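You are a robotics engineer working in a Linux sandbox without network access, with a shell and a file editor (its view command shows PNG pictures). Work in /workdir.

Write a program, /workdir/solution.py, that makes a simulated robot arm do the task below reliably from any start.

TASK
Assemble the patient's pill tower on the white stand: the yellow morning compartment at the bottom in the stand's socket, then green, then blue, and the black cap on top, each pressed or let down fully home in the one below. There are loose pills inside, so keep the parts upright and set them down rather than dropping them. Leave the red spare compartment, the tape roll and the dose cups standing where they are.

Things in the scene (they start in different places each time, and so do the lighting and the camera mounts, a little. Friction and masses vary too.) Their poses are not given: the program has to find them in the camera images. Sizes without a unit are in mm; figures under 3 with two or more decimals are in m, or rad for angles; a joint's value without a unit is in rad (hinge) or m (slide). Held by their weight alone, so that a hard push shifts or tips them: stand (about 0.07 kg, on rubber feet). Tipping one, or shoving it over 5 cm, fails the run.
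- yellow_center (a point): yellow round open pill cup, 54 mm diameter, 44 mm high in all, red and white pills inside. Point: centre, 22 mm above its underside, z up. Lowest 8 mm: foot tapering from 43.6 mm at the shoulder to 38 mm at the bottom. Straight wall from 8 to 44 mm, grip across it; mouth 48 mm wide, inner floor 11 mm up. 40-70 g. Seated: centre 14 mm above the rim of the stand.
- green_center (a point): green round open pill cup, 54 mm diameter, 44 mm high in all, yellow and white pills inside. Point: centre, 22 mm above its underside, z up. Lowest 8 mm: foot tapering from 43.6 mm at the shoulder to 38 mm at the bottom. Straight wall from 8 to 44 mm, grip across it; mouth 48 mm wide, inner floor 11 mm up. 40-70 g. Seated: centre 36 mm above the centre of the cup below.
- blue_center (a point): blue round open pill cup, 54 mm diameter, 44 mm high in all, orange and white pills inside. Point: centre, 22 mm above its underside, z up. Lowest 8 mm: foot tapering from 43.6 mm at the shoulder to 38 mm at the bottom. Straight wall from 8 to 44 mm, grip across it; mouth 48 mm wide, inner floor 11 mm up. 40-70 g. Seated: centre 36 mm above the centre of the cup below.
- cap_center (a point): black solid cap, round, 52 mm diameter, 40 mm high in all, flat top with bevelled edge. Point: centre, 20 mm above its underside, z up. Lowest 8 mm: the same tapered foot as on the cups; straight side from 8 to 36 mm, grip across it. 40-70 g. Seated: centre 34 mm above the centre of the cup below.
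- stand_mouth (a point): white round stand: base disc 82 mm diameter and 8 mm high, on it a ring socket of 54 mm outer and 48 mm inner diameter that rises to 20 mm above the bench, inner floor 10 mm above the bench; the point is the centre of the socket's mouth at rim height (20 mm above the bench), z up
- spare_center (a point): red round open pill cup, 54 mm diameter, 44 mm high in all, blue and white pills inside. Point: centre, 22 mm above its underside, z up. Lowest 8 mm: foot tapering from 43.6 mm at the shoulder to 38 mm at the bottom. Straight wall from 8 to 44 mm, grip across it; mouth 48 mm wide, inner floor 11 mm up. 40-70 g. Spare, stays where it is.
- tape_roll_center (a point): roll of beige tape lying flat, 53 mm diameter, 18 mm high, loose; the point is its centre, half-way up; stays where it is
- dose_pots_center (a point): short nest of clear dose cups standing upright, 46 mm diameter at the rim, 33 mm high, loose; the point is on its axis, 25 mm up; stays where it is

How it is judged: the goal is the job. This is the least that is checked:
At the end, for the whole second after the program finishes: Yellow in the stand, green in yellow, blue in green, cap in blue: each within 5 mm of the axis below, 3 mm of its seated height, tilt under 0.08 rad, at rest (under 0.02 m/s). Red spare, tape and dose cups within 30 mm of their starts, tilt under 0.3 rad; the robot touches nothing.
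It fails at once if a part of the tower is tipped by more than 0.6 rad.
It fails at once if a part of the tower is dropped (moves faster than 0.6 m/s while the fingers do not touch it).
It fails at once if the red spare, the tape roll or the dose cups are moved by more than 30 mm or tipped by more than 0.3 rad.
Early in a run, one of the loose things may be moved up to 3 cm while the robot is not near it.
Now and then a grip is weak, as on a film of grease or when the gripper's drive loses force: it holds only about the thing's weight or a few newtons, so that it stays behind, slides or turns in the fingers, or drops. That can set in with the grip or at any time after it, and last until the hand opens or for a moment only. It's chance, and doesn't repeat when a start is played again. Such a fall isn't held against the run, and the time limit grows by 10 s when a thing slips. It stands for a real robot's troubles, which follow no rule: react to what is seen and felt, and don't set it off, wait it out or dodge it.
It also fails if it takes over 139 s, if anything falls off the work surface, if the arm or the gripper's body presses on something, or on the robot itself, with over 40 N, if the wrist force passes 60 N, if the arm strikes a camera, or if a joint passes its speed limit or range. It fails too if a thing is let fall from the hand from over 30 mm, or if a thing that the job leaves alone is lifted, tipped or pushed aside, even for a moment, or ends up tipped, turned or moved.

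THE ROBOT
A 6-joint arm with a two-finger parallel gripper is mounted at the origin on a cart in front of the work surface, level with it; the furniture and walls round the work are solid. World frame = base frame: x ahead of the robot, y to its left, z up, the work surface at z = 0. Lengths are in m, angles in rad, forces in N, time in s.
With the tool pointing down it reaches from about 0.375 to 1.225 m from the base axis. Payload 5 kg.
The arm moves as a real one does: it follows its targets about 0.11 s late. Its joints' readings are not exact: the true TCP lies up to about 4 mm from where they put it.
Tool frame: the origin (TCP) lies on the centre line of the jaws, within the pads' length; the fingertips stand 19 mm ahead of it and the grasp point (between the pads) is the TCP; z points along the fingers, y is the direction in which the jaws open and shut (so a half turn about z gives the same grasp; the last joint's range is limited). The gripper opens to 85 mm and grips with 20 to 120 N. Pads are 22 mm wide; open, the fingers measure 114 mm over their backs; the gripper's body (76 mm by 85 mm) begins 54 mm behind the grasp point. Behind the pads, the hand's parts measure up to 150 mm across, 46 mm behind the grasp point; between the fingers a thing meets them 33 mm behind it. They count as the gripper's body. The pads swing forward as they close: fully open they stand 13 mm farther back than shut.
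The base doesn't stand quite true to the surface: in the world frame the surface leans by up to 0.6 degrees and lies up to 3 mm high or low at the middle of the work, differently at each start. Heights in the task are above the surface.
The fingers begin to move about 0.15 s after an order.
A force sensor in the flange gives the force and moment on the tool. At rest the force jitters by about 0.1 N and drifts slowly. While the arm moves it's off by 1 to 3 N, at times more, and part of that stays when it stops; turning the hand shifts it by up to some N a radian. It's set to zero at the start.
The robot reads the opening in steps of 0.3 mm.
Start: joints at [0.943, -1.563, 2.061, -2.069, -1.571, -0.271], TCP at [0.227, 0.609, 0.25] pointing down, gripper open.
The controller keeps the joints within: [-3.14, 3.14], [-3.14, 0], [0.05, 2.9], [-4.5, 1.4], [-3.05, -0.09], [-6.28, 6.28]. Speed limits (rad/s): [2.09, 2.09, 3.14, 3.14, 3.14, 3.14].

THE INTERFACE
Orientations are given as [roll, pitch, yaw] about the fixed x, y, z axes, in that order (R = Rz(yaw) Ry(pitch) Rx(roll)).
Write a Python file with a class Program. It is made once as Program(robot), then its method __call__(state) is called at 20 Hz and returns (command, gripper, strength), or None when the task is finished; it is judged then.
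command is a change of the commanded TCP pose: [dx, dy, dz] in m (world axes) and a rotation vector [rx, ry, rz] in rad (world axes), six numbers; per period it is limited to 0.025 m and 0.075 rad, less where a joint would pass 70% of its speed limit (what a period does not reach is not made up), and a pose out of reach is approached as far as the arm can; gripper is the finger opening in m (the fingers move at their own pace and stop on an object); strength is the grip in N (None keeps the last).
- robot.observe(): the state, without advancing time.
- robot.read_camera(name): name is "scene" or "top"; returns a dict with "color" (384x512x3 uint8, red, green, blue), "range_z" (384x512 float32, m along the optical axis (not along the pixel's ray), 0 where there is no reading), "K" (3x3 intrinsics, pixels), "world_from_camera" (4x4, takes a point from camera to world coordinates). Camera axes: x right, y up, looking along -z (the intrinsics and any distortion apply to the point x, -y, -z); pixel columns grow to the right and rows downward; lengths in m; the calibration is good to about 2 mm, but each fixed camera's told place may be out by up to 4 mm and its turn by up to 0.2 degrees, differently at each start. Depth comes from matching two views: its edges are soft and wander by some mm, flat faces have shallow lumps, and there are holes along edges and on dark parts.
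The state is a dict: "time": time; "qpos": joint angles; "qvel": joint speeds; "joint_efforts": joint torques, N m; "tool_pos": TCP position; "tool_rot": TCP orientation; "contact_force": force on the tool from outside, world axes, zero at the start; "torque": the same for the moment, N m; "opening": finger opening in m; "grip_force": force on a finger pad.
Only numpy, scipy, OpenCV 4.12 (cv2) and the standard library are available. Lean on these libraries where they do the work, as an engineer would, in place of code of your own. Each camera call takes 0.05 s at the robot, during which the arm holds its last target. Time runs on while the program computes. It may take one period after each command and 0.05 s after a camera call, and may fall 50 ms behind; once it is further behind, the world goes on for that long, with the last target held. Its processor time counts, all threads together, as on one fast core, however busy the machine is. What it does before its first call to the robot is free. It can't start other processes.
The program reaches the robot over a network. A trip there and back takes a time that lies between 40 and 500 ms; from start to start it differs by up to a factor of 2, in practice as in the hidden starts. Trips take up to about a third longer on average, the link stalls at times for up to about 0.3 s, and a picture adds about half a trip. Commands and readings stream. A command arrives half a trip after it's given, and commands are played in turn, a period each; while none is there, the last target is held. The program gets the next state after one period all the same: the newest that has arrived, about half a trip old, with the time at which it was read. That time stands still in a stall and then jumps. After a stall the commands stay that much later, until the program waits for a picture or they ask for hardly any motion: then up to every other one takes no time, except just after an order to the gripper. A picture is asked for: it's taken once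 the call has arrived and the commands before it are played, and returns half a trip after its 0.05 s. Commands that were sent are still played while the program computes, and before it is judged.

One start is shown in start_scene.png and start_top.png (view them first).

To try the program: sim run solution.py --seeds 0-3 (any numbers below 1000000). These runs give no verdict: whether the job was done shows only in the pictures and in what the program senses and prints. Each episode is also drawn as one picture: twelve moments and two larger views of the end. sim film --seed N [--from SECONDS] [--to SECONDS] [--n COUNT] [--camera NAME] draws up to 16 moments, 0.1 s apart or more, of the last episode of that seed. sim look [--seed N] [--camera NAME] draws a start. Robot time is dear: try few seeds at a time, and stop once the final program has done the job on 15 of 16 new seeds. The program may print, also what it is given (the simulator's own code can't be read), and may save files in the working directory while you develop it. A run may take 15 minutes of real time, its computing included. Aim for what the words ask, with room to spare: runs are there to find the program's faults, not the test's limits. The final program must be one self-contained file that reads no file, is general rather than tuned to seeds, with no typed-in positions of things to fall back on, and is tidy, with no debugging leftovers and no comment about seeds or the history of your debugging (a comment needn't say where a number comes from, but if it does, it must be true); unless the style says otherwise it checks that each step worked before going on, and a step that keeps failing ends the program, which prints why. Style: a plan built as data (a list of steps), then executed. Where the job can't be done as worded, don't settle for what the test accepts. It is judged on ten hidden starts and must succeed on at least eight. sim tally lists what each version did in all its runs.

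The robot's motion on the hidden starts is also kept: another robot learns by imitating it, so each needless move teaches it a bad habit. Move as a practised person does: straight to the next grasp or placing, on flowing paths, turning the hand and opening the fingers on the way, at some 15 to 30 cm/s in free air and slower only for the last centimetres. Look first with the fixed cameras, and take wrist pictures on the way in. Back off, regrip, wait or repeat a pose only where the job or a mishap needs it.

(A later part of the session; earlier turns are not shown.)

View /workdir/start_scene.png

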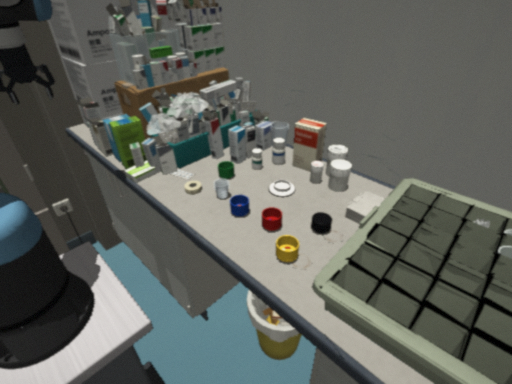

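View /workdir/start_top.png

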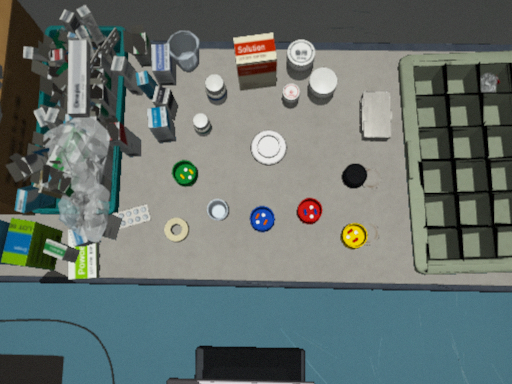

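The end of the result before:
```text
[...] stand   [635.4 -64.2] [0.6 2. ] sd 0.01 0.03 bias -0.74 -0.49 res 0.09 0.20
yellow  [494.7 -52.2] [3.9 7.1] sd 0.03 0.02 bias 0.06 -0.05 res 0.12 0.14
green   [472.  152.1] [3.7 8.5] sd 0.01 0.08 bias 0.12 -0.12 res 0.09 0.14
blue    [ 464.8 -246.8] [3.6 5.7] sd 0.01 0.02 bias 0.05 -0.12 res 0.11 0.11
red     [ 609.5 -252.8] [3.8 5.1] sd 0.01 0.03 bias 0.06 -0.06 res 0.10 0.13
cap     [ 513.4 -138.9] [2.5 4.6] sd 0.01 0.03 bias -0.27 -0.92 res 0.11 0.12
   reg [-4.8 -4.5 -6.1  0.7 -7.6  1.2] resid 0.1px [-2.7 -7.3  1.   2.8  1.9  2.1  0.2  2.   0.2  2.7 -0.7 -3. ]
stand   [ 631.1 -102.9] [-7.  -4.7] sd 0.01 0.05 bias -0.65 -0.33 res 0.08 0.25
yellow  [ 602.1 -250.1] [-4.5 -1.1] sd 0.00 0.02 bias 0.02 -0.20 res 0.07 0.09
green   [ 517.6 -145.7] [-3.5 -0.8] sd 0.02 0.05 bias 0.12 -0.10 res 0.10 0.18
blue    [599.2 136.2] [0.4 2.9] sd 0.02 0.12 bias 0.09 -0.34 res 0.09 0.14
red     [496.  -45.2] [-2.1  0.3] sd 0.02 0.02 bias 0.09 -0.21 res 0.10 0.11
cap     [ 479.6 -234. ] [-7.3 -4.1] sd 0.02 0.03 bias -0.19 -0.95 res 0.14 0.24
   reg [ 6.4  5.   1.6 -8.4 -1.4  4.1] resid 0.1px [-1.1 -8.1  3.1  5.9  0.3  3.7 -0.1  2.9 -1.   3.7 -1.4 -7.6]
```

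```bash
cd /workdir; cat > solution.py <<'E'
"""Stack the pill tower: yellow, green and blue cups and the black cap on the white stand.

Things are located by fitting their known outlines to the colour pictures. Depth is only
used for the bench plane, for coarse searches and for obstacles. Every part is looked at
just before it is gripped, again in the hand above the tower, is lowered until it is felt
to seat, and is checked once more after the fingers have opened.

A thing's position is the centre of its underside, in the top camera's version of the
world frame. `Program.hand_offset` takes the robot's own TCP reading into that frame.
"""
from collections import Counter, namedtuple
from itertools import product

import cv2
import numpy as np
from scipy import ndimage, optimize
from scipy.spatial.transform import Rotation

cv2.setNumThreads(1)

UP = np.array([0.0, 0.0, 1.0])
PERIOD = 0.05

# ---------------------------------------------------------------------------- the job

TOWER = ("stand", "yellow", "green", "blue", "cap")
BELOW = dict(zip(TOWER[1:], TOWER))
CUPS = ("yellow", "green", "blue", "red")

Step = namedtuple("Step", "action part")
STACKING = ("approach", "grasp", "carry", "seat", "release")
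PLAN = ([Step("survey", None)]
        + [Step(action, part) for part in TOWER[1:] for action in STACKING]
        + [Step("withdraw", TOWER[-1])])

# What is left to do for a part after each kind of mishap.
RECOVERY = {
    "regrip": STACKING,
    "lost": ("search",) + STACKING,
    "blocked": ("carry", "seat", "release"),
}
MAX_MISHAPS = 4  # per part

# Rings (radius, height) whose hull gives the outline from above and from the side.
Shape = namedtuple("Shape", "radius height from_above from_side")
FOOT = (0.019, 0.0)
CUP = Shape(0.027, 0.044, ((0.027, 0.044),), (FOOT, (0.027, 0.008), (0.027, 0.044)))
CAP_RINGS = ((0.026, 0.008), (0.026, 0.036), (0.023, 0.040))
STAND_FACE = ((0.0395, 0.008),)
LID_RIM = ((0.042, 0.0),)
SHAPES = {
    **dict.fromkeys(CUPS, CUP),
    "cap": Shape(0.026, 0.040, CAP_RINGS, (FOOT,) + CAP_RINGS),
    "stand": Shape(0.041, 0.020, STAND_FACE, STAND_FACE),
    "lid": Shape(0.042, 0.0, LID_RIM, LID_RIM),  # the blue lid on the robot's wrist
}
LID_HEIGHT = 0.318       # above the TCP
FOOT_DEPTH = 0.008       # how far a seated foot reaches into the mouth below

GRIP_HEIGHT = 0.030      # TCP above a part's underside
GRIP_FORCE = 20.0
OPEN, SHUT = 0.076, 0.030
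FINGERTIP = 0.015        # ahead of the TCP at the widths used here
LOOK_GAP = 0.025         # fingertips above a part, or foot above the tower, for a picture
LOW_THINGS = 0.050       # height assumed for small things, which depth flattens

SPEED, ACCELERATION, TURN_RATE = 0.28, 0.7, 1.0
TOUCH_FORCE, BUMP_FORCE = 4.0, 15.0


class Mishap(Exception):
    """A step did not work; `kind` names the entry of RECOVERY to go on with."""

    def __init__(self, kind, reason):
        super().__init__(reason)
        self.kind = kind


class GiveUp(Exception):
    """The job cannot be continued."""


def unit(vector):
    return vector / np.linalg.norm(vector, axis=-1, keepdims=True)


def level(vector):
    return vector * [1.0, 1.0, 0.0]


def distance_xy(a, b):
    return np.linalg.norm(level(a - b), axis=-1)


def circle(radius, height, count=48):
    angle = np.linspace(0, 2 * np.pi, count, endpoint=False)
    return np.c_[radius * np.cos(angle), radius * np.sin(angle), np.full(count, height)]


def hand_down(yaw):
    return Rotation.from_euler("xyz", [np.pi, 0.0, yaw])


# ---------------------------------------------------------------------------- pictures

class View:
    """One picture with its camera geometry."""

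    def __init__(self, frame, camera, correction=np.zeros(6)):
        self.camera = camera
        self.rgb = frame["color"]
        self.depth = frame["range_z"]
        self.K = frame["K"]
        self.told = frame["world_from_camera"]
        self.row_bias = {}
        self._likeness = {}
        self.correct(correction)

    def correct(self, correction):
        """Shift and turn the camera from its told pose."""
        self.origin = self.told[:3, 3] + correction[:3]
        self.axes = cv2.Rodrigues(correction[3:])[0] @ self.told[:3, :3]

    def project(self, points):
        local = (points - self.origin) @ self.axes
        return self.K[:2, 2] + local[..., :2] / local[..., 2:] * [-self.K[0, 0], self.K[1, 1]]

    def rays(self, pixels):
        xy = (pixels - self.K[:2, 2]) / [self.K[0, 0], -self.K[1, 1]]
        return np.concatenate([xy, -np.ones_like(xy[..., :1])], axis=-1) @ self.axes.T

    def point_at_height(self, pixel, height):
        ray = self.rays(np.asarray(pixel, float))
        return self.origin + ray * (height - self.origin[2]) / ray[2]

    def cloud(self):
        """World points of every second pixel, NaN where there is no reading."""
        rows, columns = np.mgrid[:self.depth.shape[0]:2, :self.depth.shape[1]:2]
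        depth = np.where(self.depth > 0, self.depth, np.nan)[::2, ::2, None]
        return self.origin + self.rays(np.stack([columns, rows], axis=-1)) * depth

    def smooth_points(self):
        """The cloud without the points that trail behind depth edges."""
        jump = cv2.morphologyEx(self.depth, cv2.MORPH_GRADIENT, np.ones((3, 3), np.uint8))
        points = self.cloud()[jump[::2, ::2] < 0.025]
        return points[np.isfinite(points[:, 2])]

    def likeness(self, name):
        """An image that is high on the named thing and lower on what surrounds it."""
        if name not in self._likeness:
            r, g, b = cv2.split(self.rgb.astype(np.float32))
            self._likeness[name] = {
                "yellow": lambda: np.minimum(r, 1.3 * g) - b,
                "green": lambda: g - np.maximum(r, b),
                "blue": lambda: b - np.maximum(r, g),
                "red": lambda: r - np.maximum(g, b),
                "cap": lambda: -np.minimum(np.maximum(np.maximum(r, g), b), 100),
                "stand": lambda: (r + g + b) / 3,
                "lid": lambda: b - r,
            }[name]()
        return self._likeness[name]


def sample(image, pixels, interpolation=cv2.INTER_CUBIC):
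    pixels = pixels.astype(np.float32)
    return cv2.remap(image, pixels[..., 0], pixels[..., 1], interpolation,
                     borderMode=cv2.BORDER_REPLICATE)


class Outline:
    """Evenly spaced points on a thing's predicted outline in one view."""

    COUNT = 64

    def __init__(self, view, name, place, seated):
        """`place` takes points from the thing's own frame to the world."""
        self.view, self.name = view, name
        shape = SHAPES[name]
        rings = shape.from_above if view.camera == "top" else shape.from_side
        body = np.vstack([circle(*ring) for ring in rings if not (seated and ring == FOOT)])
        pixels = view.project(place(body))
        hull = cv2.convexHull(pixels.astype(np.float32), returnPoints=False)[:, 0]
        hull = np.r_[hull, hull[0]]
        along = np.r_[0, np.cumsum(np.linalg.norm(np.diff(pixels[hull], axis=0), axis=1))]
        even = np.linspace(0, along[-1], self.COUNT, endpoint=False)
        self.body = np.stack([np.interp(even, along, body[hull, k]) for k in range(3)], axis=1)
        self.points = place(self.body)
        self.pixels = self.pixels_for(place)
        tangent = np.roll(self.pixels, -1, axis=0) - np.roll(self.pixels, 1, axis=0)
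        self.normals = unit(np.c_[tangent[:, 1], -tangent[:, 0]])
        # From the side, the stand's socket hides the far edge of its disc.
        self.usable = (self.normals[:, 1] > -0.6) | (name != "stand") | (view.camera == "top")

    def pixels_for(self, place):
        return self.view.project(place(self.body)) + [0, self.view.row_bias.get(self.name, 0)]

    def outward_motion(self, place):
        return ((self.pixels_for(place) - self.pixels) * self.normals).sum(axis=1)

    def best_shift(self, reach):
        """The whole-pixel shift at which most of the outline lies on an edge."""
        shifts = np.mgrid[-reach:reach + 1, -reach:reach + 1].reshape(2, -1).T
        pixels = self.pixels[self.usable] + shifts[:, None]
        step = 1.2 * self.normals[self.usable]
        image = self.view.likeness(self.name)
        contrast = (sample(image, pixels - step, cv2.INTER_LINEAR)
                    - sample(image, pixels + step, cv2.INTER_LINEAR))
        score = np.tanh(contrast / 25).mean(axis=1) - 0.004 * np.linalg.norm(shifts, axis=1)
        return shifts[score.argmax()]

    def edges(self, reach):
        """How far outside each point the real edge lies (pixels), and where one is seen."""
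        offsets = np.arange(-reach - 0.5, reach + 0.51, 0.25)
        profile = sample(self.view.likeness(self.name),
                         self.pixels[:, None] + self.normals[:, None] * offsets[:, None])
        fall, offsets = profile[:, :-4] - profile[:, 4:], offsets[2:-2]
        peak = fall.max(axis=1, keepdims=True)
        near_peak = abs(offsets - offsets[fall.argmax(axis=1)][:, None]) < 1.3
        weight = np.maximum(fall - 0.5 * peak, 0) * near_peak + 1e-9
        outside = sample(self.view.depth, (self.pixels + 1.5 * self.normals)[None],
                         cv2.INTER_NEAREST)[0]
        own_depth = (self.view.origin - self.points) @ self.view.axes[:, 2]
        hidden = (outside > 0) & (outside < own_depth - 0.035)
        strong = peak[:, 0] > max(4.0, 0.15 * np.percentile(peak, 75))
        return (weight * offsets).sum(axis=1) / weight.sum(axis=1), strong & self.usable & ~hidden


# `tilt` is a rotation vector; `support` is the share of the outline that was found.
Sighting = namedtuple("Sighting", "position tilt support")
SEEN = 0.4


def spread(level_sigma, height_sigma=0.0):
    return np.diag([level_sigma, level_sigma, height_sigma])


def locate(views, name, guess, shifts, tilts=(), tilt=np.zeros(3), search=0, seated=False):
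    """Fit a thing's pose to its outline in the given views.

    The rows of `shifts` and `tilts` are the one-sigma ways in which the thing may differ
    from `guess` and `tilt`. `search` is how many pixels off the guess may be in the first view.
    """
    modes = np.array([np.r_[shift, 0, 0, 0] for shift in shifts]
                     + [np.r_[0, 0, 0, turn] for turn in tilts])
    count = len(modes)
    pivot = GRIP_HEIGHT * UP

    def placing(x):
        change = x @ modes
        turn = cv2.Rodrigues(tilt + change[3:])[0]
        return lambda body: (body - pivot) @ turn.T + pivot + guess + change[:3]

    def jacobian(outline, x):
        return np.stack([outline.outward_motion(placing(x + dx)) / 0.01
                         for dx in 0.01 * np.eye(count)], axis=1)

    x = np.zeros(count)
    if search:
        outline = Outline(views[0], name, placing(x), seated)
        slope = jacobian(outline, x)
        motion = outline.normals @ outline.best_shift(search)
        x = np.linalg.solve(slope.T @ slope + np.eye(count), slope.T @ motion)

    # Besides the pose, each view has one unknown for how much blur swells the outline.
    swell = np.repeat(np.eye(len(views)), Outline.COUNT, axis=0) * (1.0 if name == "cap" else 0.3)
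    for reach in (2.5, 2.0, 2.0):
        outlines = [Outline(view, name, placing(x), seated) for view in views]
        offset, seen = map(np.concatenate, zip(*(outline.edges(reach) for outline in outlines)))
        slope = np.hstack([np.vstack([jacobian(outline, x) for outline in outlines]), swell])
        offset = offset + slope[:, :count] @ x
        weight = seen * 1.0
        for _ in range(6):
            weighted = slope.T * weight / 0.5 ** 2
            solution = np.linalg.solve(weighted @ slope + np.eye(slope.shape[1]), weighted @ offset)
            miss = offset - slope @ solution
            weight = seen / (1 + (miss / 0.45) ** 2)
        x = solution[:count]
    usable = np.concatenate([outline.usable for outline in outlines])
    support = (seen & (abs(miss) < 0.7)).sum() / usable.sum()
    return Sighting(placing(x)(np.zeros(3)), tilt + (x @ modes)[3:], support)


def fit_plane(points):
    """Coefficients (a, b, c) of the bench plane z = a x + b y + c."""
    reach = np.hypot(points[:, 0], points[:, 1])
    points = points[(abs(points[:, 2]) < 0.02) & (reach > 0.4) & (reach < 0.9)]
    terms = np.c_[points[:, :2], np.ones(len(points))]
    keep = np.ones(len(points), bool)
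    for _ in range(6):
        plane = np.linalg.lstsq(terms[keep], points[keep, 2], rcond=None)[0]
        miss = points[:, 2] - terms @ plane
        keep = abs(miss) < 2.2 * miss[keep].std()
    return plane, points[keep].mean(axis=0)


def ring_mean(image, inner, outer):
    """Mean of the image over a ring (radii in pixels) round every pixel."""
    size = int(np.ceil(outer))
    radius = np.hypot(*np.mgrid[-size:size + 1, -size:size + 1])
    kernel = ((radius >= inner) & (radius <= outer)).astype(np.float32)
    return cv2.filter2D(image.astype(np.float32), -1, kernel / kernel.sum())


class Bench:
    """What is known of the work surface and the things on it."""

    def __init__(self, top, scene):
        # Depth gives the lean well, but its level is about as uncertain as the told z = 0.
        (top_plane, middle), (scene_plane, _) = (fit_plane(v.smooth_points()) for v in (top, scene))
        self.plane = 0.4 * top_plane + 0.5 * scene_plane
        self.plane[2] += (0.15 * top_plane + 0.35 * scene_plane - self.plane) @ [*middle[:2], 1]
        self.depth_planes = {"top": top_plane, "scene": scene_plane}
        self.where = {}
        for name in TOWER + ("red",):
            sightings = [locate([top], name, self.rest(guess), self.sliding(), search=5)
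                         for guess in self.candidates(top, name, 0.06)]
            best = max(sightings, key=lambda sighting: sighting.support, default=None)
            if best is not None and best.support > 0.6:
                self.where[name] = best.position
            elif name in TOWER:
                raise GiveUp(f"cannot find the {name} in the top picture")
        self.register(scene)
        self.clutter = self.unknown_points(top, 0.30)
        self.low_clutter = np.zeros((0, 3))

    def rest(self, point):
        """The point of the bench straight below."""
        return np.r_[point[:2], self.plane @ [*point[:2], 1]]

    def sliding(self, sigma=0.03):
        return sigma * np.c_[np.eye(2), self.plane[:2]]

    def seat(self, part):
        """Where the part's underside is when it is fully home."""
        below = BELOW[part]
        return self.where[below] + (SHAPES[below].height - FOOT_DEPTH) * UP

    def heights(self, view, points):
        plane = self.depth_planes[view.camera]
        return points[..., 2] - points[..., :2] @ plane[:2] - plane[2]

    def candidates(self, top, name, ceiling, count=3):
        """Rough positions of the blobs in the top picture that look most like the thing."""
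        cloud = top.cloud()
        height = self.heights(top, cloud)
        known = np.isfinite(height)
        height = np.nan_to_num(height)
        radius = SHAPES[name].radius * top.K[0, 0] / top.origin[2] / 2
        inside = ring_mean(height, 0, 0.8 * radius) / (ring_mean(known, 0, 0.8 * radius) + 1e-3)
        if name == "stand":
            low = np.clip(height, -0.01, 0.012)
            score = (np.minimum(ring_mean(low, 0, 0.4 * radius), ring_mean(low, 0.6 * radius, 0.9 * radius))
                     - abs(ring_mean(low, 1.15 * radius, 1.45 * radius)))
            ceiling = 0.025
        else:
            image = top.likeness(name)[::2, ::2]
            score = ring_mean(image, 0, radius) - ring_mean(image, 1.2 * radius, 1.6 * radius)
        on_bench = ring_mean(height < -0.03, 0, radius) < 0.2
        score = np.where(on_bench & (inside < ceiling), score, 0)
        peaks = np.argwhere((score == ndimage.maximum_filter(score, int(2 * radius))) & (score > 0))
        peaks = peaks[np.argsort(-score[tuple(peaks.T)])[:count]]
        surface = 0.04 if name == "cap" else 0.012 if name == "stand" else 0.022
        return [top.point_at_height(2 * peak[::-1], max(inside[tuple(peak)], surface)) - surface * UP
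                for peak in peaks]

    def register(self, scene):
        """Correct the scene camera's pose so that it agrees with the top camera."""
        sightings = {name: locate([scene], name, position, self.sliding(), search=7)
                     for name, position in self.where.items()}
        names = [name for name, sighting in sightings.items() if sighting.support > 0.55]
        if len(names) < 3:
            raise GiveUp("the scene camera does not confirm what the top camera shows")
        middles = np.array([SHAPES[name].height / 2 * UP for name in names])
        points = np.array([self.where[name] for name in names]) + middles
        pixels = scene.project(np.array([sightings[name].position for name in names]) + middles)
        sigma = np.array([[0.15, 0.2] if name in CUPS else [0.25, 0.8] for name in names])

        def misses(correction):
            scene.correct(correction)
            return np.r_[((pixels - scene.project(points)) / sigma).ravel(),
                         correction[:3] / 0.005, correction[3:] / 0.003]

        self.scene_correction = optimize.least_squares(misses, np.zeros(6), method="lm").x
        scene.correct(self.scene_correction)
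        # Shadows pull an outline up or down a little, differently for each thing.
        self.row_bias = dict(zip(names, (pixels - scene.project(points))[:, 1]))

    def unknown_points(self, view, ceiling):
        """Points of everything that stands on the bench, other than the located things."""
        points = view.smooth_points() if view.camera == "scene" else view.cloud().reshape(-1, 3)
        height = self.heights(view, points)
        points = points[(height > 0.013) & (height < ceiling)]
        for name, position in self.where.items():
            points = points[distance_xy(points, position) > SHAPES[name].radius + 0.012]
        points = points[np.argsort(-points[:, 2])]
        cells = np.floor(points[:, :2] / 0.008).astype(int) @ [4096, 1]
        points = points[np.unique(cells, return_index=True)[1]]
        points[:, 2] = np.maximum(points[:, 2], LOW_THINGS)
        return points

    def obstacles(self, without=()):
        known = [position + circle(SHAPES[name].radius, SHAPES[name].height, 16)
                 for name, position in self.where.items() if name not in without]
        return np.vstack([self.clutter, self.low_clutter, *known])


# ---------------------------------------------------------------------------- motion

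def hand_gaps(points, tcp, yaw, opening):
    """For fingers, linkage and body: level distance to the points, and the underside's height."""
    offset = points - tcp
    across = abs(offset[..., 0] * np.cos(yaw) + offset[..., 1] * np.sin(yaw))
    along = abs(offset[..., 0] * np.sin(yaw) - offset[..., 1] * np.cos(yaw))
    blocks = ((opening / 2 + 0.015, 0.013, -FINGERTIP), (0.075, 0.020, 0.028), (0.045, 0.040, 0.040))
    return [(np.hypot(np.maximum(along - length, 0), np.maximum(across - width, 0)),
             tcp[..., 2] + underside) for length, width, underside in blocks]


def bezier(p0, p1, p2, p3, count=120):
    t = np.linspace(0, 1, count)[:, None]
    return (1 - t) ** 3 * p0 + 3 * (1 - t) ** 2 * t * p1 + 3 * (1 - t) * t ** 2 * p2 + t ** 3 * p3


def drop_in(start, goal):
    """A path that lines up above the goal early and ends straight down."""
    above = np.r_[goal[:2], start[2]]
    return bezier(start, above + 0.1 * (goal - above), (above + goal) / 2, goal)


def arc(start, goal, yaws, obstacles, rise, holding):
    """The shortest smooth arc from start to goal that keeps the hand and its load clear."""
    if distance_xy(start, goal) < 0.008:
        return np.linspace(start, goal, 20)
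    lifted = start + rise * UP
    inward = -unit(level(start + goal))
    size = min(1.0, distance_xy(start, goal) / 0.1)
    handles = [(lifted + up * UP + pull * inward, goal + down * size * UP + pull / 2 * inward)
               for up, down, pull in product((0.025, 0.05, 0.08, 0.12, 0.17), (0.035, 0.06, 0.10, 0.15),
                                             (0.0,) if rise else (0.0, 0.08, 0.16))]
    curves = [bezier(lifted, *pair, goal, 30) for pair in handles]
    lengths = [np.linalg.norm(np.diff(curve, axis=0), axis=1).sum() for curve in curves]
    progress = np.linspace(0, 1, 30)[:, None]
    yaw = yaws[0] + (yaws[1] - yaws[0]) * progress ** 2 * (3 - 2 * progress)

    def intrusion(curve):
        low, high = curve.min(axis=0) - 0.1, curve.max(axis=0) + 0.1
        points = obstacles[((obstacles > low) & (obstacles < high + UP)).all(axis=1)]
        away = np.minimum(distance_xy(curve, start), distance_xy(curve, goal)) > 0.004
        tcp = curve[away, None]
        gaps = hand_gaps(points, tcp, yaw[away], OPEN)
        if holding:
            gaps.append((distance_xy(points, tcp) - CUP.radius, tcp[..., 2] - GRIP_HEIGHT - 0.012))
        return max(np.minimum(0.016 - gap, points[:, 2] + 0.010 - underside).max(initial=0)
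                   for gap, underside in gaps)

    tried = {}
    for index in np.argsort(lengths):
        tried[index] = intrusion(curves[index])
        if tried[index] <= 0:
            break
    best = min(tried, key=lambda index: round(tried[index], 3))
    if tried[best] > 0.012:
        raise GiveUp("there is no clear path for the hand")
    return np.vstack([np.linspace(start, lifted, 20, endpoint=False), bezier(lifted, *handles[best], goal)])


def timed(path, least_time, speed):
    """The path's position at each period, within the speed and acceleration limits."""
    path = path[np.r_[True, np.linalg.norm(np.diff(path, axis=0), axis=1) > 1e-7]]
    if len(path) < 3:
        return np.linspace(path[0], path[-1], int(least_time / PERIOD) + 2)
    steps = np.diff(path, axis=0)
    lengths = np.linalg.norm(steps, axis=1)
    bend = np.linalg.norm(np.diff(unit(steps), axis=0), axis=1) / lengths[1:]
    limit = np.r_[0, np.minimum(speed ** 2, 1.5 * ACCELERATION / (bend + 1e-6)), 0]
    along = np.r_[0, np.cumsum(lengths)]
    speeds = np.sqrt((limit + 2 * ACCELERATION * abs(along[:, None] - along)).min(axis=1))
    times = np.r_[0, np.cumsum(2 * lengths / (speeds[1:] + speeds[:-1]))]
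    ticks = np.linspace(0, times[-1], int(np.ceil(max(times[-1], least_time) / PERIOD)) + 1)
    points = np.stack([np.interp(ticks, times, path[:, k]) for k in range(3)], axis=1)
    return ndimage.convolve1d(np.pad(points, ((1, 1), (0, 0)), "edge"), [0.3, 0.4, 0.3], axis=0, mode="nearest")


# ---------------------------------------------------------------------------- the program

class Program:
    def __init__(self, robot):
        self.robot = robot
        self.state = robot.observe()
        self.target = np.array(self.state["tool_pos"])
        self.attitude = Rotation.from_euler("xyz", self.state["tool_rot"])
        self.opening = self.state["opening"]
        self.bench = None
        self.hand_offset = None
        self.held = None                # name of the part in the hand
        self.held_offset = np.zeros(3)  # from the TCP reading to that part's underside
        self.held_tilt = np.zeros(3)
        self.aim = np.zeros(3)          # correction learnt from a blocked insertion
        self.felt_seated = False
        self.commands = self.execute(list(PLAN))

    def __call__(self, state):
        self.state = state
        return next(self.commands, None)

    def execute(self, steps):
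        mishaps = Counter()
        while steps:
            step = steps.pop(0)
            try:
                yield from getattr(self, step.action)(step.part) or ()
            except Mishap as mishap:
                self.report(f"{step.action} {step.part}: {mishap}")
                mishaps[step.part] += 1
                if mishaps[step.part] > MAX_MISHAPS:
                    self.report(f"stopped: the {step.part} keeps going wrong")
                    return
                steps = ([Step(action, step.part) for action in RECOVERY[mishap.kind]]
                         + [s for s in steps if s.part != step.part or s.action not in STACKING]
                         + [step] * (step == PLAN[-1]))
            except GiveUp as reason:
                self.report(f"stopped at {step.action}: {reason}")
                return
        self.report("the tower is complete")

    def report(self, text):
        print(f"{self.state['time']:5.1f} s  {text}")

    # -- sensing and moving

    @property
    def tcp(self):
        return np.array(self.state["tool_pos"])

    @property
    def force(self):
        return np.array(self.state["contact_force"])

    @property
    def yaw(self):
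        return self.attitude.as_euler("xyz")[2]

    def look(self, camera):
        view = View(self.robot.read_camera(camera), camera)
        self.state = self.robot.observe()
        if self.bench and camera == "scene":
            view.correct(self.bench.scene_correction)
            view.row_bias = self.bench.row_bias
        return view

    def command(self, position, attitude=None):
        attitude = self.attitude if attitude is None else attitude
        change = np.r_[position - self.target, (attitude * self.attitude.inv()).as_rotvec()]
        self.target, self.attitude = position, attitude
        return change, self.opening, GRIP_FORCE

    def check_grip(self):
        if self.held and self.state["opening"] < 2 * SHAPES[self.held].radius - 0.008:
            raise Mishap("lost", "it slipped out of the fingers")

    def follow(self, path, attitude=None, speed=SPEED):
        """Run along a path, turning the hand on the way; brake if something goes wrong."""
        start = self.attitude
        turn = np.zeros(3) if attitude is None else (attitude * start.inv()).as_rotvec()
        points = timed(path, 1.5 * np.linalg.norm(turn) / TURN_RATE, speed)
        rest_force, step = self.force, np.zeros(3)
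        try:
            for point, t in zip(points[1:], np.linspace(0, 1, len(points))[1:]):
                self.check_grip()
                if np.linalg.norm(self.force) > np.linalg.norm(rest_force) + BUMP_FORCE:
                    step = np.zeros(3)
                    yield from self.back_off()
                    raise Mishap("blocked" if self.held else "lost", "the hand bumped into something")
                step = point - self.target
                yield self.command(point, Rotation.from_rotvec(turn * t * t * (3 - 2 * t)) * start)
        except Mishap:
            for share in (0.7, 0.4, 0.15):
                yield self.command(self.target + share * step)
            raise

    def back_off(self):
        """Take the pressure off by commanding the place where the hand really is."""
        relief = self.tcp + 0.002 * unit(self.force)
        for point in np.linspace(self.target, relief, int(np.linalg.norm(relief - self.target) / 0.012) + 2)[1:]:
            yield self.command(point)

    def wait_until(self, done, timeout):
        deadline = self.state["time"] + timeout
        while not done() and self.state["time"] < deadline:
            yield self.command(self.target)

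    def settle(self):
        yield from self.wait_until(lambda: np.linalg.norm(self.tcp - self.target) < 0.002, 0.6)

    def open_hand(self):
        self.held, self.opening = None, OPEN
        yield from self.wait_until(lambda: self.state["opening"] > 0.058, 2.0)
        if self.state["opening"] <= 0.058:
            raise GiveUp("the fingers do not open")

    def travel(self, goal, yaw):
        """Go to the goal over whatever is in the way, first rising clear of what is between the fingers."""
        obstacles = self.bench.obstacles(without=[self.held])
        between = obstacles[distance_xy(obstacles, self.target) < 0.04, 2].max(initial=0)
        rise = 0.015 if self.held else max(between + FINGERTIP + 0.004 - self.target[2], 0)
        path = arc(self.target, goal, (self.yaw, yaw), obstacles, rise, self.held)
        yield from self.follow(path, None if self.held else hand_down(yaw))

    def grasp_yaw(self, part):
        """Jaws across the scene camera's line of sight, unless the fingers need more room."""
        sight = self.bench.where["stand"] - self.scene_origin
        turns = np.radians(np.arange(-90, 90, 5))
        yaws = np.arctan2(sight[1], sight[0]) + turns
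        obstacles = self.bench.obstacles(without=TOWER[:TOWER.index(part) + 1])
        room = np.full(len(yaws), 0.026)
        for place in (self.bench.where[part], self.bench.seat(part)):
            points = obstacles[distance_xy(obstacles, place) < 0.11]
            for gap, underside in hand_gaps(points, place + GRIP_HEIGHT * UP, yaws[:, None], OPEN):
                room = np.minimum(room, np.where(points[:, 2] > underside - 0.005, gap, 1).min(axis=1, initial=1))
        return yaws, room, room - 0.015 * turns ** 2 - 3 * np.maximum(0.008 - room, 0)

    def sight_of_tower(self, view, name, position, search=0):
        """Fit a part that should be seated at the position, leaving height and tilt free."""
        return locate([view], name, position, spread(0.002, 0.008), spread(0.2)[:2], search=search, seated=True)

    def is_home(self, part, sighting):
        seat = self.bench.seat(part)
        return (sighting.support > SEEN and distance_xy(sighting.position, seat) < 0.0065
                and abs(sighting.position[2] - seat[2]) < 0.004 and np.linalg.norm(sighting.tilt) < 0.12)

    # -- the steps of the plan

    def survey(self, _):
        """Find everything with both cameras before moving."""
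        top, scene = self.look("top"), self.look("scene")
        self.bench = Bench(top, scene)
        self.scene_origin = scene.origin

    def approach(self, part):
        """Go to just above the part, and make sure it is still there and has room round it."""
        bench = self.bench
        self.held, self.opening = None, OPEN
        yaws, _, merit = self.grasp_yaw(part)
        offset = 0 if self.hand_offset is None else self.hand_offset
        above = bench.where[part] + (SHAPES[part].height + LOOK_GAP + FINGERTIP) * UP
        yield from self.travel(above - offset, yaws[merit.argmax()])

        scene = self.look("scene")
        if self.hand_offset is None:
            self.measure_hand_offset()
        for name in dict.fromkeys([part, *bench.where]):
            position = bench.where[name]
            if name == part or (distance_xy(position, above) < 0.14 and name not in TOWER[:TOWER.index(part)]):
                sighting = locate([scene], name, position, bench.sliding(), search=14)
                if name == part and sighting.support < SEEN:
                    raise Mishap("lost", "it is not where it was")
                moved = distance_xy(sighting.position, position)
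                if sighting.support > (SEEN if name == part else 0.7) and moved > 0.003:
                    self.report(f"the {name} has moved by {1000 * moved:.0f} mm")
                    bench.where[name] = sighting.position
        low = bench.unknown_points(scene, 0.04)
        bench.low_clutter = low[distance_xy(low, above) < 0.14]

    def measure_hand_offset(self):
        """Compare the robot's reading with where the top camera sees the wrist."""
        top = self.look("top")
        told = self.tcp + LID_HEIGHT * UP
        lid = locate([top], "lid", told, spread(0.01), search=9)
        self.hand_offset = lid.position - told if lid.support > SEEN else np.zeros(3)

    def grasp(self, part):
        """Come down round the part and close the fingers on it."""
        yaws, room, merit = self.grasp_yaw(part)
        choice = abs(yaws - self.yaw).argmin()
        if room[choice] < 0.010:
            choice = merit.argmax()
        if room[choice] < 0.002:
            raise GiveUp(f"there is no room for the fingers beside the {part}")
        attitude = hand_down(yaws[choice])
        position = self.bench.where[part]
        goal = position + GRIP_HEIGHT * UP - self.hand_offset
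        if abs(yaws[choice] - self.yaw) > 0.1:
            yield from self.follow(np.linspace(self.target, np.r_[goal[:2], self.target[2]], 20), attitude)
        yield from self.follow(drop_in(self.target, goal), attitude, speed=0.12)

        self.opening = SHUT
        yield from self.wait_until(lambda: self.state["grip_force"] > GRIP_FORCE / 2
                                   or self.state["opening"] < SHUT + 0.005, 1.2)
        width = self.state["opening"]
        if abs(width - 2 * SHAPES[part].radius) > 0.005:
            raise Mishap("lost", f"the fingers closed to {1000 * width:.0f} mm")
        if self.state["grip_force"] < GRIP_FORCE / 4:
            yield from self.open_hand()
            raise Mishap("regrip", "the grip is weak")
        self.held = part
        self.held_offset, self.held_tilt, self.aim = position - self.tcp, np.zeros(3), np.zeros(3)

    def carry(self, part):
        """Bring the part above the tower, and see how the two really lie to each other."""
        def hover():
            return self.bench.seat(part) + (FOOT_DEPTH + LOOK_GAP) * UP - self.held_offset

        yield from self.travel(hover(), self.yaw)
        for _ in range(4):
            yield from self.settle()
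            scene = self.look("scene")
            self.check_grip()
            self.measure_held(scene, part)
            self.measure_below(scene, part)
            if np.linalg.norm(self.held_tilt) > 0.08:
                upright = Rotation.from_rotvec(-self.held_tilt)
                grip = self.held_offset - self.hand_offset
                self.held_offset, self.held_tilt = upright.apply(grip) + self.hand_offset, np.zeros(3)
                yield from self.follow(np.linspace(self.target, hover(), 20), upright * self.attitude)
            elif distance_xy(hover(), self.target) > 0.010:
                yield from self.follow(np.linspace(self.target, hover(), 20))
            else:
                return

    def measure_held(self, scene, part):
        """Update the part's place in the hand.

        A firm grip only leaves its place along the jaws in doubt; after a weak one it may
        also hang lower or have turned about the jaw axis.
        """
        across, jaws, _ = self.attitude.as_matrix().T
        expected = self.tcp + self.held_offset
        sideways = [0.003 * jaws, 0.0006 * unit(level(across))]
        seen = locate([scene], part, expected, [*sideways, 0.012 * UP], [0.2 * jaws], search=8)
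        if seen.support < SEEN:
            self.report(f"the {part} is hard to see in the hand; going by the grasp")
            return
        sag, tilt = expected[2] - seen.position[2], np.linalg.norm(seen.tilt)
        if abs(sag) > 0.004 or tilt > 0.08:
            self.report(f"the {part} has slid {1000 * sag:.0f} mm and turned {tilt:.2f} rad in the fingers")
            self.held_offset, self.held_tilt = seen.position - self.tcp, seen.tilt
        else:
            seen = locate([scene], part, expected, [*sideways, 0.001 * UP], search=3)
            self.held_offset = self.held_offset + level(seen.position - expected)
            self.hand_offset = self.hand_offset + jaws * (jaws @ (self.held_offset - self.hand_offset))

    def measure_below(self, scene, part):
        """Update the place of the mouth that the part goes into."""
        bench, below = self.bench, BELOW[part]
        expected = bench.where[below]
        seen = locate([scene], below, expected, bench.sliding(), search=12, seated=True)
        moved = distance_xy(seen.position, expected)
        if seen.support > 0.5 and moved > 0.006:
            self.report(f"the {below} has moved by {1000 * moved:.0f} mm")
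            for name in TOWER[:TOWER.index(part)]:
                bench.where[name] = bench.where[name] + seen.position - expected
        elif seen.support > SEEN:
            # This view is sharp across the line of sight only.
            sideways = unit(np.cross(UP, expected - scene.origin))
            bench.where[below] = expected + 0.6 * sideways * (sideways @ (seen.position - expected))

    def seat(self, part):
        """Lower the foot into the mouth until the shoulder is felt to land."""
        home = self.bench.seat(part) - self.held_offset + self.aim
        rest_force, rest_torque = self.force, np.array(self.state["torque"])
        self.felt_seated = False
        yield from self.follow(drop_in(self.target, home + (FOOT_DEPTH + 0.001) * UP), speed=0.10)
        deadline = self.state["time"] + 8.0
        while (self.force - rest_force)[2] < TOUCH_FORCE:
            self.check_grip()
            gap = self.tcp[2] - home[2]
            if gap < -0.003 or self.state["time"] > deadline:
                self.report(f"the {part} was not felt to land")
                return
            # The arm is stiff: bounding the target's lead over the reading bounds the force.
            lead = np.interp(gap, [0.0015, 0.004], [0.0009, 0.0016])
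            step = np.clip(self.target[2] - (self.tcp[2] - lead), 0, lead / 4)
            yield self.command(self.target - step * UP)

        gap = self.tcp[2] - home[2]
        force, torque = self.force - rest_force, self.state["torque"] - rest_torque
        yield self.command(np.r_[self.target[:2], self.tcp[2]])
        if gap > 0.0035:
            self.aim = self.aim - 0.0025 * self.side_of_contact(force, torque)
            raise Mishap("blocked", f"it stopped {1000 * gap:.1f} mm short of home")
        self.felt_seated = True
        self.report(f"the {part} landed {1000 * gap:+.1f} mm from the expected height")

    @staticmethod
    def side_of_contact(force, torque, sensor_to_foot=0.25):
        """Level direction from the held part's axis to where its foot is pushed."""
        about_foot = torque + np.cross(sensor_to_foot * UP, force)
        return unit(np.cross(UP, about_foot) + 1e-9)

    def release(self, part):
        """Let go, and check that the part stays home."""
        position = np.r_[(self.tcp + self.held_offset - self.aim)[:2], self.bench.seat(part)[2]]
        self.bench.where[part] = position
        yield from self.open_hand()
        seen = self.sight_of_tower(self.look("scene"), part, position, search=4)
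        if not self.is_home(part, seen) and (seen.support > SEEN or not self.felt_seated):
            raise Mishap("lost", "it is not sitting home")

    def search(self, part):
        """Find a part again: first under the hand, then with the arm out of the cameras' way."""
        bench = self.bench
        self.held, self.opening = None, OPEN
        position = bench.where[part]
        if distance_xy(position, self.target) < 0.03 and self.target[2] < position[2] + 0.15:
            yield from self.open_hand()
            seen = locate([self.look("scene")], part, position, bench.sliding(0.003), spread(0.2)[:2], search=3)
            if (seen.support > 0.7 and np.linalg.norm(seen.tilt) < 0.1
                    and position[2] < bench.rest(position)[2] + 0.005):
                return

        bearing = np.arctan2(*bench.where["stand"][1::-1]) + 0.6
        yield from self.follow(np.linspace(self.target, self.target + 0.001 * UP, 3))
        yield from self.travel(np.array([0.40 * np.cos(bearing), 0.40 * np.sin(bearing), 0.26]), self.yaw)
        top, scene = self.look("top"), self.look("scene")
        sightings = [locate([scene, top], part, guess, spread(0.01, 0.02), spread(0.3)[:2], search=6)
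                     for guess in bench.candidates(top, part, 0.20)]
        seen = max(sightings, key=lambda sighting: sighting.support, default=None)
        if seen is None or seen.support < 0.55 or np.linalg.norm(seen.tilt) > 0.5:
            raise GiveUp(f"the {part} is not standing upright anywhere in view")
        bench.where[part] = seen.position
        if seen.position[2] < bench.rest(seen.position)[2] + 0.005:
            bench.where[part] = locate([top], part, bench.rest(seen.position), bench.sliding()).position

    def withdraw(self, part):
        """Lift the hand clear and look the finished tower over."""
        yield from self.follow(np.linspace(self.target, self.target + 0.07 * UP, 20), hand_down(self.yaw))
        seen = self.sight_of_tower(self.look("scene"), part, self.bench.where[part], search=4)
        if not self.is_home(part, seen):
            raise Mishap("lost", "it is no longer sitting home")
E
cat > off.py <<'E'
import solution as S,pickle,glob,time,numpy as np,sys
np.set_printoptions(precision=1,suppress=True,linewidth=200)
L=S.locate
def loc(v,n,*a,**k):
    r=L(v,n,*a,**k);print(v[0].camera[0],n,'%.2f'%r.support,end=' | ');return r
S.locate=loc
for f in sorted(glob.glob('data/c_*')):
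    d=pickle.load(open(f,'rb'));t=time.process_time()
    b=S.Bench(S.View(d['top'][0],'top'),S.View(d['scene'][0],'scene'))
    print('\n  t %.3f'%(time.process_time()-t),b.plane*1e3,b.scene_correction*1e3,{k:round(float(v),2) for k,v in b.row_bias.items()},len(b.clutter),b.where['stand']*1e3)
    v=S.View(d['scene'][1],'scene',b.scene_correction);v.row_bias=b.row_bias
    print('  ',[(L([v],n,p,b.sliding(),search=14).position-p)[:2]*1e3 for n,p in b.where.items()])
    for n in S.TOWER[1:]:
        t=time.process_time();g=b.where[n]+S.UP*.084;p=S.arc(np.array([.227,.609,.25]),g,(1.21,.68),b.obstacles(),0,None);t=time.process_time()-t
        print('   ',n,g*1e3,p[80]*1e3,'%.3f'%t,len(S.timed(p,0,.28))/20)
E
python3 off.py
```

```text
t stand 0.20 | t stand 1.00 | t stand 0.20 | t yellow 0.91 | t yellow 0.36 | t yellow 0.12 | t green 0.98 | t green 0.33 | t green 0.11 | t blue 0.98 | t blue 0.05 | t blue 0.14 | t cap 1.00 | t cap 0.14 | t cap 0.16 | t red 0.94 | t red 0.22 | t red 0.75 | s stand 1.00 | s yellow 1.00 | s green 0.98 | s blue 0.98 | s cap 1.00 | s red 1.00 | 
  t 0.184 [-5.3  1.1  1.9] [-3.7  5.8 -1.1 -0.4 -0.2  0.3] {'stand': 0.94, 'yellow': -0.06, 'green': 0.05, 'blue': -0.07, 'cap': 0.59, 'red': -0.02} 4439 [618.7 -38.1  -1.4]
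   [array([ 0.6, -0.8]), array([-0.3,  0.3]), array([-0.1,  0.2]), array([-0.1, -0.1]), array([ 0.3, -0.4]), array([0.1, 0.1])]
    yellow [468.1 166.7  83.6] [319.1 351.6 188.3] 0.007 2.55
    green [ 606.6 -243.6   82.4] [419.2 177.3 187.7] 0.003 4.0
    blue [ 462.  -236.6   83.2] [346.  180.9 188.1] 0.003 3.8
    cap [488.  -47.5  83.3] [359.1 276.6 188.1] 0.003 3.2
t stand 0.16 | t stand 1.00 | t stand 0.19 | t yellow 1.00 | t yellow 0.36 | t yellow 0.17 | t green 1.00 | t green 0.47 | t green 0.11 | t blue 1.00 | t blue 0.14 | t blue 0.08 | t cap 1.00 | t cap 0.19 | t cap 0.16 | t red 1.00 | t red 0.92 | t red 0.14 | s stand 0.97 | s yellow 1.00 | s green 0.97 | s blue 1.00 | s cap 1.00 | s red 0.94 | 
  t 0.183 [10.5 -0.5 -7. ] [-0.3 -2.8  0.8 -0.3 -1.2 -0.2] {'stand': 0.86, 'yellow': -0.04, 'green': -0.02, 'blue': 0.04, 'cap': 0.78, 'red': -0.07} 4465 [669.9 -87.3   0. ]
   [array([-0.3,  0.1]), array([ 0., -0.]), array([0. , 0.1]), array([0.3, 0.2]), array([ 0.1, -0. ]), array([ 0., -0.])]
    yellow [462.7 147.5  81.8] [316.1 342.2 187.3] 0.007 2.6
    green [ 518.4 -146.8   82.5] [374.6 226.3 187.7] 0.003 3.55
    blue [610.5 133.2  83.3] [354.  308.6 197.6] 0.049 3.05
    cap [512.9  50.2  82.3] [371.8 326.1 212.2] 0.007 2.95
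t stand 0.11 | t stand 0.12 | t stand 1.00 | t yellow 1.00 | t yellow 0.33 | t yellow 0.22 | t green 0.98 | t green 0.39 | t green 0.08 | t blue 1.00 | t blue 0.08 | t blue 0.14 | t cap 1.00 | t cap 0.05 | t cap 0.25 | t red 0.98 | t red 0.12 | t red 0.94 | s stand 1.00 | s yellow 0.98 | s green 0.91 | s blue 1.00 | s cap 0.94 | s red 0.88 | 
  t 0.174 [ 4.2  8.1 -1.9] [ 4.  -1.8  0.9 -0.7 -1.2 -0.5] {'stand': 0.89, 'yellow': -0.09, 'green': 0.01, 'blue': 0.03, 'cap': 0.58, 'red': -0.04} 4466 [658.6 -18.4   0.7]
   [array([-0.1, -0.3]), array([0., 0.]), array([ 0.4, -0.2]), array([-0.1,  0.2]), array([-0.1,  0.1]), array([0.1, 0.1])]
    yellow [489.2 -41.6  83.8] [359.8 279.6 188.4] 0.003 3.15
    green [524.8  59.7  84.8] [344.3 301.1 188.9] 0.008 2.95
    blue [469.5 152.9  85.3] [319.5 345.  189.1] 0.007 2.6
    cap [ 480.5 -236.7   82.2] [355.4 180.8 187.6] 0.003 3.8
t stand 0.22 | t stand 1.00 | t stand 0.14 | t yellow 1.00 | t yellow 0.30 | t yellow 0.17 | t green 0.97 | t green 0.22 | t green 0.27 | t blue 0.97 | t blue 0.20 | t blue 0.03 | t cap 1.00 | t cap 0.14 | t cap 0.22 | t red 1.00 | t red 0.91 | t red 0.17 | s stand 1.00 | s yellow 0.98 | s green 0.98 | s blue 0.84 | s cap 1.00 | s red 1.00 | 
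  t 0.178 [-0.2  6.   3.5] [ 3.4  2.2 -2.6 -1.5 -1.   0.5] {'stand': 0.98, 'yellow': -0.06, 'green': -0.03, 'blue': 0.04, 'cap': 0.78, 'red': -0.07} 4349 [660.4 -52.2   3.1]
   [array([ 0. , -0.2]), array([ 0.1, -0.2]), array([ 0., -0.]), array([-0.2, -0.1]), array([ 0. , -0.1]), array([-0. ,  0.1])]
    yellow [527.8  61.7  87.8] [345.8 302.1 190.4] 0.009 2.95
    green [493.1 -37.8  87.2] [361.8 281.5 190.1] 0.003 3.15
    blue [610.  133.   88.2] [353.7 308.4 215.2] 0.057 3.1
    cap [ 477.8 -239.4   86. ] [354.  179.4 189.5] 0.003 3.8
t stand 1.00 | t stand 0.20 | t stand 0.11 | t yellow 1.00 | t yellow 0.16 | t yellow 0.33 | t green 1.00 | t green 0.30 | t green 0.11 | t blue 1.00 | t blue 0.20 | t blue 0.09 | t cap 1.00 | t cap 0.16 | t cap 0.14 | t red 1.00 | t red 0.17 | t red 0.36 | s stand 1.00 | s yellow 0.89 | s green 0.94 | s blue 0.95 | s cap 0.91 | s red 0.86 | 
  t 0.176 [-6.4 -2.1  3.6] [-1.2  2.8 -6.5  1.1  0.3 -3. ] {'stand': 0.88, 'yellow': -0.04, 'green': -0.11, 'blue': 0.03, 'cap': 0.71, 'red': 0.03} 4455 [644.4 -77.5  -0.3]
   [array([ 0.1, -0.4]), array([-0.1,  0.1]), array([ 0., -0.]), array([ 0.1, -0.3]), array([-0.3,  0.4]), array([-0.1,  0.1])]
    yellow [491.8 -43.2  84.6] [361.1 278.8 188.8] 0.003 3.2
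    green [ 472.9 -231.8   85.1] [351.5 183.3 189. ] 0.002 3.8
    blue [ 514.4 -139.1   84.6] [372.5 230.2 188.8] 0.003 3.5
    cap [601.1 134.8  83.5] [349.7 308.9 188.2] 0.041 3.05
t stand 1.00 | t stand 0.16 | t stand 0.23 | t yellow 0.98 | t yellow 0.36 | t yellow 0.14 | t green 1.00 | t green 0.20 | t green 0.08 | t blue 0.98 | t blue 0.08 | t blue 0.19 | t cap 1.00 | t cap 0.16 | t cap 0.14 | t red 1.00 | t red 0.11 | t red 0.20 | s stand 1.00 | s yellow 0.89 | s green 0.98 | s blue 0.95 | s cap 1.00 | s red 0.88 | 
  t 0.177 [-0.6  7.3 -1.1] [ 0.1  2.2 -2.4 -1.6  0.9  0.1] {'stand': 1.07, 'yellow': -0.17, 'green': 0.03, 'blue': -0.02, 'cap': 0.44, 'red': 0.04} 4501 [613.  -54.8  -1.8]
   [array([ 0.2, -0.5]), array([-0.2,  0.2]), array([-0.1,  0.1]), array([ 0.1, -0.1]), array([-0.2,  0.2]), array([ 0. , -0.1])]
    yellow [607.1 140.2  83.6] [352.7 311.7 188.3] 0.045 3.05
    green [511.9  52.6  83. ] [371.2 327.3 206.7] 0.006 2.95
    blue [ 517.7 -137.4   81.6] [374.2 231.1 187.3] 0.003 3.5
    cap [ 604.  -247.9   80.8] [417.9 175.2 186.8] 0.003 4.0
t stand 0.22 | t stand 0.09 | t stand 0.17 | 
Traceback (most recent call last):
  File "/workdir/off.py", line 9, in <module>
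    b=S.Bench(S.View(d['top'][0],'top'),S.View(d['scene'][0],'scene'))
  File "/workdir/solution.py", line 321, in __init__
    raise GiveUp(f"cannot find the {name} in the top picture")
solution.GiveUp: cannot find the stand in the top picture
```

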